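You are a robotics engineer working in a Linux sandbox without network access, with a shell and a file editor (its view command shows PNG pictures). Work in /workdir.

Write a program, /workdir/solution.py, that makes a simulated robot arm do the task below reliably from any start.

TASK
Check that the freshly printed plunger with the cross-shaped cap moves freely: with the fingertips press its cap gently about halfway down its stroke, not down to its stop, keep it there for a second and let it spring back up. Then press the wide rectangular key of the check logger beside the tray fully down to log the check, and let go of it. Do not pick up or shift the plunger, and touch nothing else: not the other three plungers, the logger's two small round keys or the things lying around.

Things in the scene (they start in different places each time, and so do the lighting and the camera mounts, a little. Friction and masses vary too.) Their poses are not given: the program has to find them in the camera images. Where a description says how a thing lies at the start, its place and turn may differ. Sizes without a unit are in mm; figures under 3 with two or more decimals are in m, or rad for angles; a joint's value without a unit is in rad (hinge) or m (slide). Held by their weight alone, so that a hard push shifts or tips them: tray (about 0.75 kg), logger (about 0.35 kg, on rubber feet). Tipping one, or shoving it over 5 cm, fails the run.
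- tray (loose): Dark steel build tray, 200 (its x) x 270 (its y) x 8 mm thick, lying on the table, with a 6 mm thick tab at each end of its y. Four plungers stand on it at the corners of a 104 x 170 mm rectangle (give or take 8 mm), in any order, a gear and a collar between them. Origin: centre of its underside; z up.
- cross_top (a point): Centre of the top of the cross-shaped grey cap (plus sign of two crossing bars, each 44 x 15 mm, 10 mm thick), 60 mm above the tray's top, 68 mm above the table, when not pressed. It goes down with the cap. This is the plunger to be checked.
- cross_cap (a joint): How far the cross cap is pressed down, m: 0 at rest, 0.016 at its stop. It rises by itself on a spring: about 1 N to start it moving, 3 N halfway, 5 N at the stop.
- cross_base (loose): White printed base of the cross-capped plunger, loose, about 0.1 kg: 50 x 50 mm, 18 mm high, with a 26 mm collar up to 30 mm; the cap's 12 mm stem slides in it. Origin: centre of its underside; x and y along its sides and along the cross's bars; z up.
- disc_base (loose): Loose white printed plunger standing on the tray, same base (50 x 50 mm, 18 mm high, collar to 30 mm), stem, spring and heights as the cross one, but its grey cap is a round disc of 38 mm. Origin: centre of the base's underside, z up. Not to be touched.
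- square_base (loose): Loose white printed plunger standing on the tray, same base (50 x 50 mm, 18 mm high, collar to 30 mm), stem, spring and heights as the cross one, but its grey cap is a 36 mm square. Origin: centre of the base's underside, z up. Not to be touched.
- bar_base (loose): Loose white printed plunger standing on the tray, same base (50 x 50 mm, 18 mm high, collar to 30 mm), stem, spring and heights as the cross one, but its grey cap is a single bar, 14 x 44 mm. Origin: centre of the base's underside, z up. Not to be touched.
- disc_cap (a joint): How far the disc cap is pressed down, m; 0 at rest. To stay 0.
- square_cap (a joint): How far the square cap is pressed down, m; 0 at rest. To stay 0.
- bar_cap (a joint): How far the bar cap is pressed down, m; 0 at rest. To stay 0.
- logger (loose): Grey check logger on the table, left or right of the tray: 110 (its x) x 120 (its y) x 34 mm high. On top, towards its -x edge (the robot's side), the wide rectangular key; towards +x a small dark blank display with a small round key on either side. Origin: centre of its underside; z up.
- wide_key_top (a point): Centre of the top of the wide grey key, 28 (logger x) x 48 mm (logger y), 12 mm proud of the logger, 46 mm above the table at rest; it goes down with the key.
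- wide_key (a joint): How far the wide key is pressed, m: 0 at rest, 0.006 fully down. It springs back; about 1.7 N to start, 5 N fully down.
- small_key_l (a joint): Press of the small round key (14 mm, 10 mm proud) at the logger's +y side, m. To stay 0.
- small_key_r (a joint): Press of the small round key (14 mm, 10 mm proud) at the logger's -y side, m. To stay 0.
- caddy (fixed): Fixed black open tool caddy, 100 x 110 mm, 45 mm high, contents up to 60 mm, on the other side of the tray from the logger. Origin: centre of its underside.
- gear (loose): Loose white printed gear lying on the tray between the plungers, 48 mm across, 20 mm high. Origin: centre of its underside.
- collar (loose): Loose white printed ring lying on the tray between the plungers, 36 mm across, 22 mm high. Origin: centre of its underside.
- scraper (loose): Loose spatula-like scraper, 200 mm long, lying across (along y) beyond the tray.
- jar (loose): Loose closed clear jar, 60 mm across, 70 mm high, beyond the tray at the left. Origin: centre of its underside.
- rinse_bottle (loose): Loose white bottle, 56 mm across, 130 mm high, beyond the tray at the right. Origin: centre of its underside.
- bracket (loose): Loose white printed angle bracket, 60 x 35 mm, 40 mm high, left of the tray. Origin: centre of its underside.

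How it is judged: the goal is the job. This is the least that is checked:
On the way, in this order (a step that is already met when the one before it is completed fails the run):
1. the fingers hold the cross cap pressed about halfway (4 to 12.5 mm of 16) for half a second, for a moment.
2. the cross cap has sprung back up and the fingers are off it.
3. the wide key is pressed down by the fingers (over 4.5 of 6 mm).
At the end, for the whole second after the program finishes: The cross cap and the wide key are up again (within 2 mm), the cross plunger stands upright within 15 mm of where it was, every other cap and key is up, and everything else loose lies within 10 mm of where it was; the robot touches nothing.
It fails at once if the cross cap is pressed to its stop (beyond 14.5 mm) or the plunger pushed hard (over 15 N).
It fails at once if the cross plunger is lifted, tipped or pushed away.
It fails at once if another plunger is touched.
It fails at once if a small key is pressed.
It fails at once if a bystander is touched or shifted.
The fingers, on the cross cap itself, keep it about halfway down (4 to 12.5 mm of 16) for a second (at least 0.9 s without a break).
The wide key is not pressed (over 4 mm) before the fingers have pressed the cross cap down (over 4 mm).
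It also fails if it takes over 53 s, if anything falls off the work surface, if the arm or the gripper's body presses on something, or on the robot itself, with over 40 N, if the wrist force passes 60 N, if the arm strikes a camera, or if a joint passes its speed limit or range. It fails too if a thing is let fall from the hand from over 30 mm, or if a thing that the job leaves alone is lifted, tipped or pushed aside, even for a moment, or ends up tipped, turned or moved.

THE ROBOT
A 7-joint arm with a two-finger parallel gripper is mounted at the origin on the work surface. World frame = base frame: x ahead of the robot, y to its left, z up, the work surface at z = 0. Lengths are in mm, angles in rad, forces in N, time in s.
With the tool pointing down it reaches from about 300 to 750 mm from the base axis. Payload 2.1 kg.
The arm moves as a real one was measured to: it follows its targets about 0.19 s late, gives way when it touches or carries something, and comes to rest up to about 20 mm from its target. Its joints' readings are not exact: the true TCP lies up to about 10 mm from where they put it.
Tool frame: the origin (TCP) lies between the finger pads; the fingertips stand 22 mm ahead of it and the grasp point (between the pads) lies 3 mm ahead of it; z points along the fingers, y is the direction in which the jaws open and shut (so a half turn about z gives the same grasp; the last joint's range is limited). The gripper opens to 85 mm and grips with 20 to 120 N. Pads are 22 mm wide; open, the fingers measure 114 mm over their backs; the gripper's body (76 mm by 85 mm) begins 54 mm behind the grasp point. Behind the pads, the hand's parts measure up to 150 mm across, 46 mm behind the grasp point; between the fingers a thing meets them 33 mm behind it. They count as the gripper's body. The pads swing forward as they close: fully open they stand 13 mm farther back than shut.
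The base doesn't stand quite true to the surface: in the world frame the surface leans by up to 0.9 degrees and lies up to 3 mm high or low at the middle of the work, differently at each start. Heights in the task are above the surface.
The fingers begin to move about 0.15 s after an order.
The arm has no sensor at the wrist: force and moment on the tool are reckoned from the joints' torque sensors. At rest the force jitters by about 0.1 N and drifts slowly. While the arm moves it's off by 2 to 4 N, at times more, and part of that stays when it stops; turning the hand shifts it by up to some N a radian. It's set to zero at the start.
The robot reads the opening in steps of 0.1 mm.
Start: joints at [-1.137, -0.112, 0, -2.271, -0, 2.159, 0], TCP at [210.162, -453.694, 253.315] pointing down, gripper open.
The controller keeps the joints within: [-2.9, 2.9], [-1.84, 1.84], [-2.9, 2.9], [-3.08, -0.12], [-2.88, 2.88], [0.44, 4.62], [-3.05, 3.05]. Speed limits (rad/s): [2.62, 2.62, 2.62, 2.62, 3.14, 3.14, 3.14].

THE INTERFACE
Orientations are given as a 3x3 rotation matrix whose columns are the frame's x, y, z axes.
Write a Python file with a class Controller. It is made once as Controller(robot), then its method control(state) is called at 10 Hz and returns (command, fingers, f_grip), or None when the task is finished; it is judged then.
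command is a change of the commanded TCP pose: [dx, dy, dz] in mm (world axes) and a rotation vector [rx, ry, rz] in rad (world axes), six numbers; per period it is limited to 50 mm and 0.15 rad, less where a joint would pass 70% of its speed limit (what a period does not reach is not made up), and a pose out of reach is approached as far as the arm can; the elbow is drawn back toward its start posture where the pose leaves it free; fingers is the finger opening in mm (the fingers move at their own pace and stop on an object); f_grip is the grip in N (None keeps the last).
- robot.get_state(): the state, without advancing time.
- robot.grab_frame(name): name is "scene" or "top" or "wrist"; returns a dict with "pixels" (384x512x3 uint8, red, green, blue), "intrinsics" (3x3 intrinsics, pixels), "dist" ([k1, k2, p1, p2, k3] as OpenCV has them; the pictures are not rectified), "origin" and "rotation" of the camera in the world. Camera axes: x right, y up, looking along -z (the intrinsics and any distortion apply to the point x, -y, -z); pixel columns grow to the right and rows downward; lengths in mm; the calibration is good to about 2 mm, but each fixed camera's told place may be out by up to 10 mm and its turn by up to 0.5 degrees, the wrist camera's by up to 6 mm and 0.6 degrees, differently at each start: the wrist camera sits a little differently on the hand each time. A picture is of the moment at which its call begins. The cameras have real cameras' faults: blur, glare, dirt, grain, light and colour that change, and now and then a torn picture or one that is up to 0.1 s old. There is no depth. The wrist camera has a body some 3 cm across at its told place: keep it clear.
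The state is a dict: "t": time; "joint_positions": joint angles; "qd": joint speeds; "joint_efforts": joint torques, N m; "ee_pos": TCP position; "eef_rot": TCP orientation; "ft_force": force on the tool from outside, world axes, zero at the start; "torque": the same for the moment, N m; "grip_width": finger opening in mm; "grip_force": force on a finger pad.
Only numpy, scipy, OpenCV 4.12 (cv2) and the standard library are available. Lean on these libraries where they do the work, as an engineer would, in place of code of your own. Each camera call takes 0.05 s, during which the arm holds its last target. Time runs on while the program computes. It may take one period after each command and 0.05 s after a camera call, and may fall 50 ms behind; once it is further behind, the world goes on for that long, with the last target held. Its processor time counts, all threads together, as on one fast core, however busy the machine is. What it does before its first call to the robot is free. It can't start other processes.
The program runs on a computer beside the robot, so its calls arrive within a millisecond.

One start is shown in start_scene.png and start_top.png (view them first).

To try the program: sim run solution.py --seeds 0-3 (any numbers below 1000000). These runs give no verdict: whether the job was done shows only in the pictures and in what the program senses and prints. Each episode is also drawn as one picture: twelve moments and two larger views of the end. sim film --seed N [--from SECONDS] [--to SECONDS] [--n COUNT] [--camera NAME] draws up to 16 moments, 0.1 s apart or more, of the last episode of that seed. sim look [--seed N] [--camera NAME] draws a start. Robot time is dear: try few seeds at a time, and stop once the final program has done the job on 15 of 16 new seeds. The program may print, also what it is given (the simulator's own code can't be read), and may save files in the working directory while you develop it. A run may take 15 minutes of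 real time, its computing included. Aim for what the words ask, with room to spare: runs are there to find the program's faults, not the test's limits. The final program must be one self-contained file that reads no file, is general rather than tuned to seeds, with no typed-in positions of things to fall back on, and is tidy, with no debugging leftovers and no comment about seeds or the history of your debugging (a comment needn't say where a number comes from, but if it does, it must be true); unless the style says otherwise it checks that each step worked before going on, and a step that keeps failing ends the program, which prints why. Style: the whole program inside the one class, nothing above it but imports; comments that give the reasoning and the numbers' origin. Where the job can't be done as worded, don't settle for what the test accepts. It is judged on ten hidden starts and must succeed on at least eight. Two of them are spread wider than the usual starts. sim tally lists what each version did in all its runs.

View /workdir/start_scene.png

View /workdir/start_top.png

```bash
cd /workdir; ls -la; sim --help; sim run --help; sim look --help; sim film --help; python3 -V; nproc
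```

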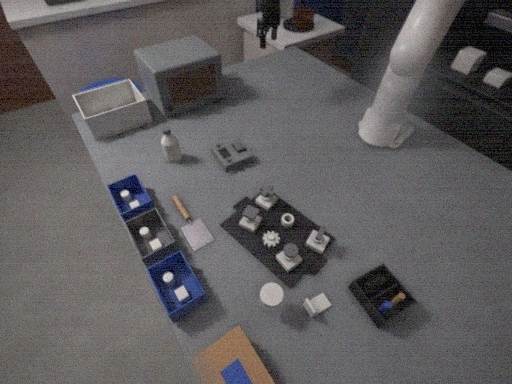

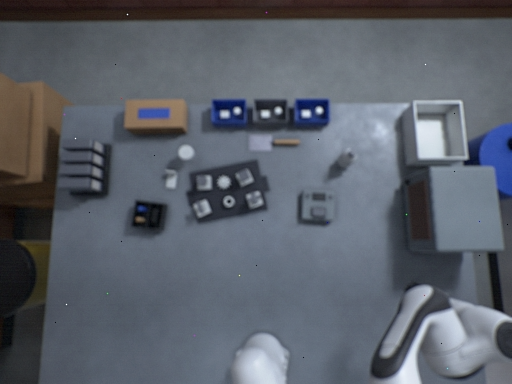

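```text
total 640
drwxr-xr-x  3 agent agent   4096 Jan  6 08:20 .
drwxr-xr-x 23 root  root    4096 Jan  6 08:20 ..
drwxr-xr-x  2 agent agent   4096 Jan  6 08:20 pics
-rw-r--r--  1 agent agent 397999 Jan  1  1970 start_scene.png
-rw-r--r--  1 agent agent 239941 Jan  1  1970 start_top.png
usage: sim [-h] {run,look,film,tally} ...

positional arguments:
  {run,look,film,tally}

options:
  -h, --help            show this help message and exit
usage: sim run [-h] [--seeds SEEDS] [--film] program

positional arguments:
  program

options:
  -h, --help     show this help message and exit
  --seeds SEEDS
  --film
usage: sim look [-h] [--seed SEED] [--camera CAMERA]

options:
  -h, --help       show this help message and exit
  --seed SEED
  --camera CAMERA
usage: sim film [-h] [--seed SEED] [--from START] [--to STOP] [--n N]
                [--camera CAMERA]

options:
  -h, --help       show this help message and exit
  --seed SEED
  --from START
  --to STOP
  --n N
  --camera CAMERA
Python 3.13.15
4
```

```bash
cd /workdir; ls pics; sim look --seed 1 --camera wrist; sim look --seed 1 --camera top;sim look --seed 2 --camera top; sim tally; ls pics; python3 -c "import matplotlib" ; python3 -c "import PIL"
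```

```text
picture: /workdir/pics/look_1.png
picture: /workdir/pics/look_2.png
picture: /workdir/pics/look_3.png
no runs yet
look_1.png
look_2.png
look_3.png
Traceback (most recent call last):
  File "<string>", line 1, in <module>
    import matplotlib
ModuleNotFoundError: No module named 'matplotlib'
```

View /workdir/pics/look_1.png

View /workdir/pics/look_2.png

View /workdir/pics/look_3.png

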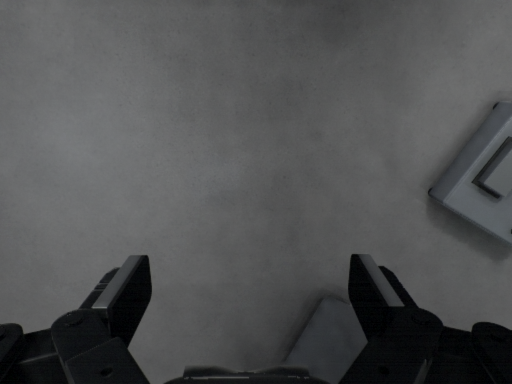

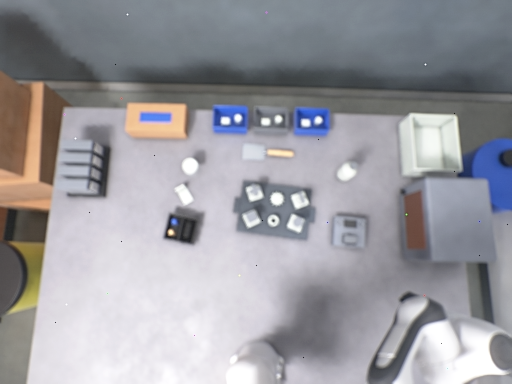

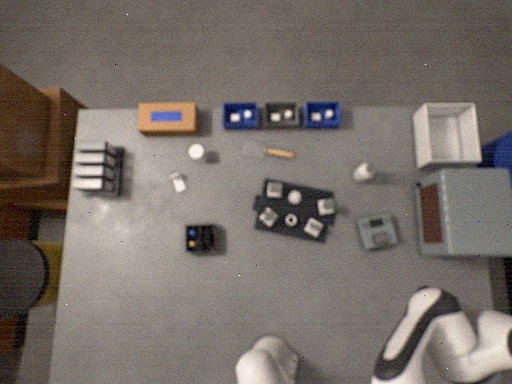

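```bash
cd /workdir; mkdir -p data; cat > probe.py <<'E'
import numpy as np, pickle, time, cv2
from scipy.spatial.transform import Rotation as Rot
np.set_printoptions(precision=3,suppress=True,linewidth=200)
class Controller:
    def __init__(s,robot):
        s.r=robot; s.g=s.run(); s.rec=[]; s.log=[]
    def control(s,st):
        s.st=st; s.log.append((st,getattr(s,'cmd',None)))
        return next(s.g,None)
    def snap(s,n):
        f=s.r.grab_frame(n); s.rec.append((n,f,s.r.get_state())); return f
    def move(s,p,R,T,w=0):
        p0=s.cmd.copy(); R0=s.R; rv=Rot.from_matrix(R@R0.T).as_rotvec(); n=int(T*10); last=0
        for i in range(1,n+1):
            u=i/n; u=u*u*(3-2*u)
            d=(np.array(p)-p0)*(u-last); s.cmd=s.cmd+d
            yield np.r_[d,rv*(u-last)],w,20
            last=u
        s.R=R
        for i in range(8): yield np.zeros(6),w,20
        print(p,s.st['ee_pos'],s.st['ft_force'],s.st['joint_positions'],Rot.from_matrix(s.st['eef_rot']@R.T).as_rotvec())
    def run(s):
        s.cmd=np.array(s.st['ee_pos']); s.R=np.array(s.st['eef_rot']); print(s.st)
        for n in ['top','top','top','scene','scene','wrist']:
            f=s.snap(n); print(n,{k:v for k,v in f.items() if k!='pixels'})
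        print((f['origin']-s.cmd)@s.R, s.R.T@f['rotation'])
        R=np.diag([1.,-1,-1])
        yield from s.move([450,0,300],R,3); s.snap('wrist')
        yield from s.move([450,0,200],R,1); s.snap('wrist')
        yield from s.move([450,-250,200],R,2); s.snap('wrist')
        pickle.dump((s.rec,s.log),open('data/probe.pkl','wb'))
E
sim run probe.py --seeds 1
```

```text
seed 1: ran (10.15 s)
  peaks (forces smoothed over 0.04 s; joint_speed as a share of its limit): {'wrist_N': 0.69, 'joint_speed': 0.17}
  printed:
    {'t': 0.0, 'joint_positions': array([-1.137, -0.109,  0.   , -2.276,  0.   ,  2.159, -0.   ]), 'qd': array([-0.001, -0.   ,  0.001,  0.001,  0.   ,  0.001,  0.001]), 'joint_efforts': array([  0.305, -27.535,   0.256,  23.839,   0.676,   2.696,   0.035]), 'ee_pos': array([ 209.11 , -451.418,  249.622]), 'eef_rot': array([[ 0.42 , -0.907, -0.004],
           [-0.907, -0.42 ,  0.008],
           [-0.008, -0.   , -1.   ]]), 'ft_force': array([0., 0., 0.]), 'torque': array([ 0.004, -0.008,  0.002]), 'grip_force': 0.0, 'grip_width': 85.34400000000001}
    top {'intrinsics': array([[313.576,   0.   , 259.348],
           [  0.   , 313.208, 194.332],
           [  0.   ,   0.   ,   1.   ]]), 'dist': array([-0.053,  0.058,  0.   ,  0.   , -0.019]), 'origin': array([ 398.646,   37.661, 1190.874]), 'rotation': array([[ 0.015,  0.986, -0.164],
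           [-1.   ,  0.018,  0.022],
           [ 0.025,  0.163,  0.986]])}
    top {'intrinsics': array([[313.576,   0.   , 259.348],
           [  0.   , 313.208, 194.332],
           [  0.   ,   0.   ,   1.   ]]), 'dist': array([-0.053,  0.058,  0.   ,  0.   , -0.019]), 'origin': array([ 398.646,   37.661, 1190.874]), 'rotation': array([[ 0.015,  0.986, -0.164],
           [-1.   ,  0.018,  0.022],
           [ 0.025,  0.163,  0.986]])}
    top {'intrinsics': array([[313.576,   0.   , 259.348],
           [  0.   , 313.208, 194.332],
           [  0.   ,   0.   ,   1.   ]]), 'dist': array([-0.053,  0.058,  0.   ,  0.   , -0.019]), 'origin': array([ 398.646,   37.661, 1190.874]), 'rotation': array([[ 0.015,  0.986, -0.164],
           [-1.   ,  0.018,  0.022],
           [ 0.025,  0.163,  0.986]])}
    scene {'intrinsics': array([[278.933,   0.   , 255.767],
           [  0.   , 278.933, 191.767],
           [  0.   ,   0.   ,   1.   ]]), 'dist': array([0., 0., 0., 0., 0.]), 'origin': array([879.351, 434.499, 713.002]), 'rotation': array([[-0.837, -0.437,  0.33 ],
           [ 0.548, -0.664,  0.508],
           [-0.003,  0.606,  0.795]])}
    scene {'intrinsics': array([[278.933,   0.   , 255.767],
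           [  0.   , 278.933, 191.767],
           [  0.   ,   0.   ,   1.   ]]), 'dist': array([0., 0., 0., 0., 0.]), 'origin': array([879.351, 434.499, 713.002]), 'rotation': array([[-0.837, -0.437,  0.33 ],
           [ 0.548, -0.664,  0.508],
           [-0.003,  0.606,  0.795]])}
    wrist {'intrinsics': array([[338.347,   0.   , 255.18 ],
           [  0.   , 338.347, 186.593],
           [  0.   ,   0.   ,   1.   ]]), 'dist': array([0.023, 0.   , 0.   , 0.   , 0.   ]), 'origin': array([ 175.382, -382.943,  370.487]), 'rotation': array([[ 0.908, -0.401, -0.122],
           [ 0.42 ,  0.868,  0.265],
           [-0.   , -0.292,  0.956]])}
    [ -77.315    1.822 -120.224] [[ 0.001 -0.954 -0.3  ]
     [-1.    -0.001 -0.001]
     [ 0.     0.3   -0.954]]
    [450, 0, 300] [446.287  -2.16  296.218] [ 1.071  5.498 -1.946] [-0.275 -0.337  0.248 -2.379  0.1    2.061 -0.089] [ 0.007 -0.012  0.002]
    [450, 0, 200] [445.859  -1.93  199.998] [0.392 3.391 1.071] [-0.152 -0.185  0.142 -2.497  0.051  2.297 -0.054] [0.012 0.016 0.007]
    [450, -250, 200] [ 445.81  -248.096  198.097] [0.661 4.013 0.626] [-0.378 -0.01  -0.131 -2.309  0.001  2.304 -0.496] [-0.    -0.006 -0.013]
seed 1 drawn, picture: /workdir/pics/film_1_1.png
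1 run
```

```bash
cd /workdir; cat > v.py <<'E'
import pickle,cv2,numpy as np
rec,log=pickle.load(open('data/probe.pkl','rb'))
im=[f['pixels'][...,::-1] for n,f,s in rec[-3:]]+[rec[3][1]['pixels'][...,::-1]]
cv2.imwrite('pics/a.png',cv2.resize(np.vstack([np.hstack(im[:2]),np.hstack(im[2:])]),None,fx=1.5,fy=1.5,interpolation=cv2.INTER_CUBIC))
np.set_printoptions(precision=2,suppress=True,linewidth=200)
for s,c in log: print(round(s['t'],2),c,s['ee_pos'],s['ft_force'],s['torque'],s['grip_width'])
E
python3 v.py
```

View /workdir/pics/a.png

View /workdir/pics/film_1_1.png

```text
0.0 None [ 209.11 -451.42  249.62] [0. 0. 0.] [ 0.   -0.01  0.  ] 85.34400000000001
0.4 [ 209.9  -449.95  249.79] [ 209.12 -451.41  249.62] [ 0.01  0.06 -0.05] [0.   0.   0.01] 85.34400000000001
0.5 [ 212.18 -445.67  250.26] [ 209.1  -451.42  249.62] [-0.08 -0.04  0.16] [-0.02  0.01 -0.01] 79.856
0.6 [ 215.86 -438.78  251.03] [ 209.58 -450.78  249.21] [ 0.19 -0.64 -0.57] [0.01 0.03 0.04] 66.304
0.7 [ 220.82 -429.48  252.07] [ 212.09 -448.37  248.05] [-0.68 -0.82 -1.32] [ 0.05  0.06 -0.02] 51.632
0.8 [ 226.95 -417.98  253.35] [ 216.95 -443.21  246.8 ] [-0.4   0.06 -0.63] [ 0.01  0.02 -0.  ] 36.176
0.9 [ 234.16 -404.47  254.86] [ 223.54 -435.17  246.51] [0.61 1.36 0.64] [-0.06 -0.04  0.09] 20.272
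1.0 [ 242.34 -389.16  256.57] [ 231.15 -424.59  247.39] [-0.26 -0.04  0.64] [-0.08 -0.02  0.  ] 4.592
1.1 [ 251.36 -372.24  258.46] [ 239.48 -411.78  249.12] [ 1.23 -0.05 -1.09] [ 0.06 -0.02  0.11] 0.0
1.2 [ 261.14 -353.91  260.5 ] [ 248.16 -396.72  251.32] [0.49 0.73 0.65] [-0.06 -0.03  0.07] 0.0
1.3 [ 271.56 -334.38  262.68] [ 257.77 -379.51  253.72] [0.27 1.36 1.5 ] [-0.08 -0.05  0.08] 0.0
1.4 [ 282.52 -313.85  264.97] [ 268.19 -360.62  256.25] [ 1.15 -0.46 -0.27] [ 0.   -0.03  0.09] 0.0
1.5 [ 293.9  -292.52  267.36] [ 279.16 -340.4   258.81] [ 1.02  1.24 -0.56] [ 0.08 -0.03  0.13] 0.0
1.6 [ 305.61 -270.58  269.8 ] [ 290.51 -319.12  261.41] [ 1.49  0.69 -0.08] [ 0.03 -0.05  0.15] 0.0
1.7 [ 317.53 -248.25  272.3 ] [ 302.12 -297.02  264.05] [ 1.08  0.84 -0.16] [ 0.04 -0.03  0.12] 0.0
1.8 [ 329.56 -225.71  274.81] [ 313.86 -274.35  266.73] [ 0.61  1.98 -1.06] [0.16 0.03 0.13] 0.0
1.9 [ 341.58 -203.17  277.33] [ 325.61 -251.34  269.46] [ 2.64  0.48 -0.48] [ 0.07 -0.05  0.18] 0.0
2.0 [ 353.5  -180.83  279.82] [ 337.29 -228.24  272.19] [1.76 1.96 0.88] [ 0.03 -0.1   0.21] 0.0
2.1 [ 365.21 -158.9   282.27] [ 348.83 -205.27  274.9 ] [ 1.49  2.3  -0.66] [0.15 0.02 0.21] 0.0
2.2 [ 376.59 -137.57  284.65] [ 360.04 -182.61  277.35] [ 2.42  1.41 -0.46] [ 0.11 -0.03  0.22] 0.0
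2.3 [ 387.55 -117.03  286.94] [ 370.23 -160.34  278.77] [0.99 2.69 0.25] [ 0.1  -0.03  0.19] 0.0
2.4 [397.97 -97.51 289.12] [ 379.44 -138.76  279.52] [ 1.93  3.16 -0.57] [0.17 0.   0.3 ] 0.0
2.5 [407.75 -79.18 291.16] [ 388.1  -118.31  281.23] [ 0.56  3.02 -1.36] [0.18 0.09 0.22] 0.0
2.6 [416.78 -62.26 293.05] [396.19 -99.16 284.44] [ 1.3   3.46 -1.12] [0.2  0.08 0.28] 0.0
2.7 [424.95 -46.95 294.76] [404.13 -81.36 288.02] [ 0.82  4.24 -0.15] [0.19 0.04 0.32] 0.0
2.8 [432.16 -33.44 296.27] [411.99 -64.91 290.92] [ 1.7   4.29 -0.57] [0.2  0.07 0.37] 0.0
2.9 [438.29 -21.94 297.55] [419.53 -49.92 292.88] [ 0.08  4.31 -0.62] [0.2  0.11 0.31] 0.0
3.0 [443.26 -12.64 298.59] [426.52 -36.61 294.17] [ 1.43  3.04 -0.62] [0.17 0.07 0.25] 0.0
3.1 [446.93  -5.75 299.36] [432.69 -25.13 295.02] [ 0.55  3.87 -0.54] [0.18 0.09 0.29] 0.0
3.2 [449.21  -1.47 299.84] [437.87 -15.69 295.6 ] [1.9  3.27 0.95] [ 0.12 -0.07  0.27] 0.0
3.3 [450.  -0. 300.] [441.88  -8.29 295.89] [0.5  2.87 0.16] [0.12 0.03 0.22] 0.0
3.4 [450.  -0. 300.] [444.56  -3.2  295.92] [0.76 3.4  0.97] [ 0.12 -0.03  0.25] 0.0
3.5 [450.  -0. 300.] [445.9   -0.93 295.88] [ 2.56  4.46 -0.97] [0.18 0.06 0.38] 0.0
3.6 [450.  -0. 300.] [446.35  -0.95 295.88] [ 3.09  4.71 -0.97] [0.16 0.04 0.45] 0.0
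3.7 [450.  -0. 300.] [446.45  -1.63 295.94] [ 2.13  4.29 -1.76] [0.16 0.15 0.4 ] 0.0
3.8 [450.  -0. 300.] [446.42  -2.11 296.01] [ 1.79  5.49 -2.18] [0.2  0.19 0.5 ] 0.0
3.9 [450.  -0. 300.] [446.37  -2.25 296.09] [ 1.25  5.22 -1.33] [0.19 0.13 0.44] 0.0
4.0 [450.  -0. 300.] [446.33  -2.22 296.17] [ 1.19  5.13 -1.28] [0.18 0.14 0.43] 0.0
4.1 [450.  -0. 300.] [446.29  -2.16 296.22] [ 1.07  5.5  -1.95] [0.19 0.18 0.47] 0.0
4.25 [450.   -0.  297.2] [446.23  -2.16 296.22] [ 1.01  4.88 -1.58] [0.17 0.16 0.42] 0.0
4.35 [450.   -0.  289.6] [446.15  -2.2  295.8 ] [-0.22  5.4  -1.5 ] [0.18 0.2  0.43] 0.0
4.45 [450.   -0.  278.4] [445.96  -2.09 293.98] [ 0.74  2.74 -0.92] [0.1  0.15 0.25] 0.0
4.55 [450.   -0.  264.8] [445.44  -1.92 289.16] [1.6  4.93 0.39] [0.14 0.04 0.43] 0.0
4.65 [450.  -0. 250.] [445.79  -1.97 279.83] [1.08 3.15 0.75] [ 0.09 -0.01  0.27] 0.0
4.75 [450.   -0.  235.2] [446.07  -2.08 266.44] [2.01 3.82 1.69] [ 0.08 -0.13  0.34] 0.0
4.85 [450.   -0.  221.6] [446.04  -2.17 251.02] [2.07 1.79 1.35] [ 0.03 -0.14  0.19] 0.0
4.95 [450.   -0.  210.4] [445.79  -2.19 235.55] [ 2.28  2.59 -1.13] [0.1  0.03 0.27] 0.0
5.05 [450.   -0.  202.8] [445.48  -2.17 221.65] [ 0.83  4.18 -0.01] [ 0.12 -0.03  0.36] 0.0
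5.15 [450.   0. 200.] [445.21  -2.13 210.51] [1.73 4.39 0.56] [ 0.1  -0.11  0.39] 0.0
5.25 [450.   0. 200.] [445.08  -2.08 203.14] [ 1.22  4.78 -0.41] [ 0.14 -0.04  0.41] 0.0
5.35 [450.   0. 200.] [445.22  -2.02 199.9 ] [1.39 3.52 0.2 ] [ 0.09 -0.07  0.31] 0.0
5.45 [450.   0. 200.] [445.54  -2.02 199.58] [0.95 2.92 1.4 ] [ 0.06 -0.1   0.26] 0.0
5.55 [450.   0. 200.] [445.75  -1.96 199.71] [1.33 3.44 0.87] [ 0.09 -0.09  0.3 ] 0.0
5.65 [450.   0. 200.] [445.8   -1.91 199.79] [0.67 3.36 0.86] [ 0.08 -0.07  0.28] 0.0
5.75 [450.   0. 200.] [445.83  -1.9  199.87] [0.82 3.27 1.19] [ 0.08 -0.1   0.27] 0.0
5.85 [450.   0. 200.] [445.84  -1.93 199.94] [0.68 3.04 1.12] [ 0.07 -0.08  0.26] 0.0
5.95 [450.   0. 200.] [445.86  -1.93 200.  ] [0.39 3.39 1.07] [ 0.08 -0.08  0.29] 0.0
6.1 [450.    -1.81 200.  ] [445.86  -1.95 200.06] [0.34 3.42 1.15] [ 0.09 -0.07  0.28] 0.0
6.2 [450.  -7. 200.] [445.86  -2.48 200.11] [-0.63  4.02  0.81] [ 0.12 -0.02  0.29] 0.0
6.3 [450.   -15.19 200.  ] [445.85  -4.8  200.18] [-0.37  5.06 -0.42] [0.19 0.06 0.37] 0.0
6.4 [450. -26. 200.] [445.78  -9.96 200.28] [-0.    4.47  0.79] [ 0.14 -0.04  0.33] 0.0
6.5 [450.   -39.06 200.  ] [445.62 -17.67 200.45] [2.61 3.25 0.19] [ 0.12 -0.08  0.29] 0.0
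6.6 [450. -54. 200.] [445.27 -27.52 200.65] [ 2.33  3.84 -0.19] [ 0.14 -0.04  0.33] 0.0
6.7 [450.   -70.44 200.  ] [444.63 -39.66 200.83] [0.21 3.45 0.41] [ 0.12 -0.02  0.25] 0.0
6.8 [450. -88. 200.] [443.52 -54.25 200.72] [ 3.34  4.33 -0.05] [ 0.15 -0.08  0.4 ] 0.0
6.9 [ 450.   -106.31  200.  ] [442.07 -70.68 200.37] [ 2.18  3.7  -1.16] [0.15 0.07 0.35] 0.0
7.0 [ 450. -125.  200.] [441.03 -88.18 200.29] [2.88 3.29 0.43] [ 0.09 -0.08  0.32] 0.0
7.1 [ 450.   -143.69  200.  ] [ 440.61 -106.24  200.52] [0.35 3.48 0.51] [ 0.09 -0.01  0.29] 0.0
7.2 [ 450. -162.  200.] [ 440.59 -124.48  200.76] [1.29 2.42 0.37] [ 0.05 -0.02  0.24] 0.0
7.3 [ 450.   -179.56  200.  ] [ 440.76 -142.63  200.89] [ 1.08  3.7  -1.01] [0.11 0.09 0.34] 0.0
7.4 [ 450. -196.  200.] [ 441.04 -160.37  200.89] [ 1.9   4.31 -0.39] [0.12 0.02 0.4 ] 0.0
7.5 [ 450.   -210.94  200.  ] [ 441.37 -177.52  200.76] [1.26 4.12 0.38] [0.09 0.01 0.37] 0.0
7.6 [ 450. -224.  200.] [ 441.75 -193.68  200.57] [ 1.55  4.   -1.04] [0.12 0.09 0.37] 0.0
7.7 [ 450.   -234.81  200.  ] [ 442.19 -208.44  200.3 ] [1.97 3.55 0.44] [ 0.07 -0.02  0.35] 0.0
7.8 [ 450. -243.  200.] [ 442.68 -221.36  199.93] [1.55 3.3  0.14] [0.08 0.01 0.32] 0.0
7.9 [ 450.   -248.19  200.  ] [ 443.27 -232.03  199.54] [ 1.44  3.04 -0.12] [0.06 0.03 0.32] 0.0
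8.0 [ 450. -250.  200.] [ 443.94 -240.    199.09] [2.5  2.91 0.49] [ 0.05 -0.04  0.34] 0.0
8.1 [ 450. -250.  200.] [ 444.61 -245.    198.62] [1.47 3.28 0.79] [ 0.06 -0.04  0.33] 0.0
8.2 [ 450. -250.  200.] [ 445.15 -247.33  198.2 ] [2.02 4.11 0.63] [ 0.09 -0.06  0.39] 0.0
8.3 [ 450. -250.  200.] [ 445.52 -248.02  198.  ] [1.15 3.7  0.6 ] [ 0.1  -0.01  0.33] 0.0
8.4 [ 450. -250.  200.] [ 445.68 -248.11  197.99] [1.14 3.76 0.61] [ 0.09 -0.01  0.33] 0.0
8.5 [ 450. -250.  200.] [ 445.78 -248.09  198.07] [1.08 3.78 0.74] [ 0.09 -0.02  0.32] 0.0
8.6 [ 450. -250.  200.] [ 445.82 -248.06  198.09] [0.81 3.87 0.64] [ 0.1  -0.03  0.32] 0.0
8.7 [ 450. -250.  200.] [ 445.83 -248.06  198.09] [0.69 3.84 0.74] [ 0.1  -0.03  0.33] 0.0
8.8 [ 450. -250.  200.] [ 445.81 -248.1   198.1 ] [0.66 4.01 0.63] [ 0.1  -0.01  0.34] 0.0
```

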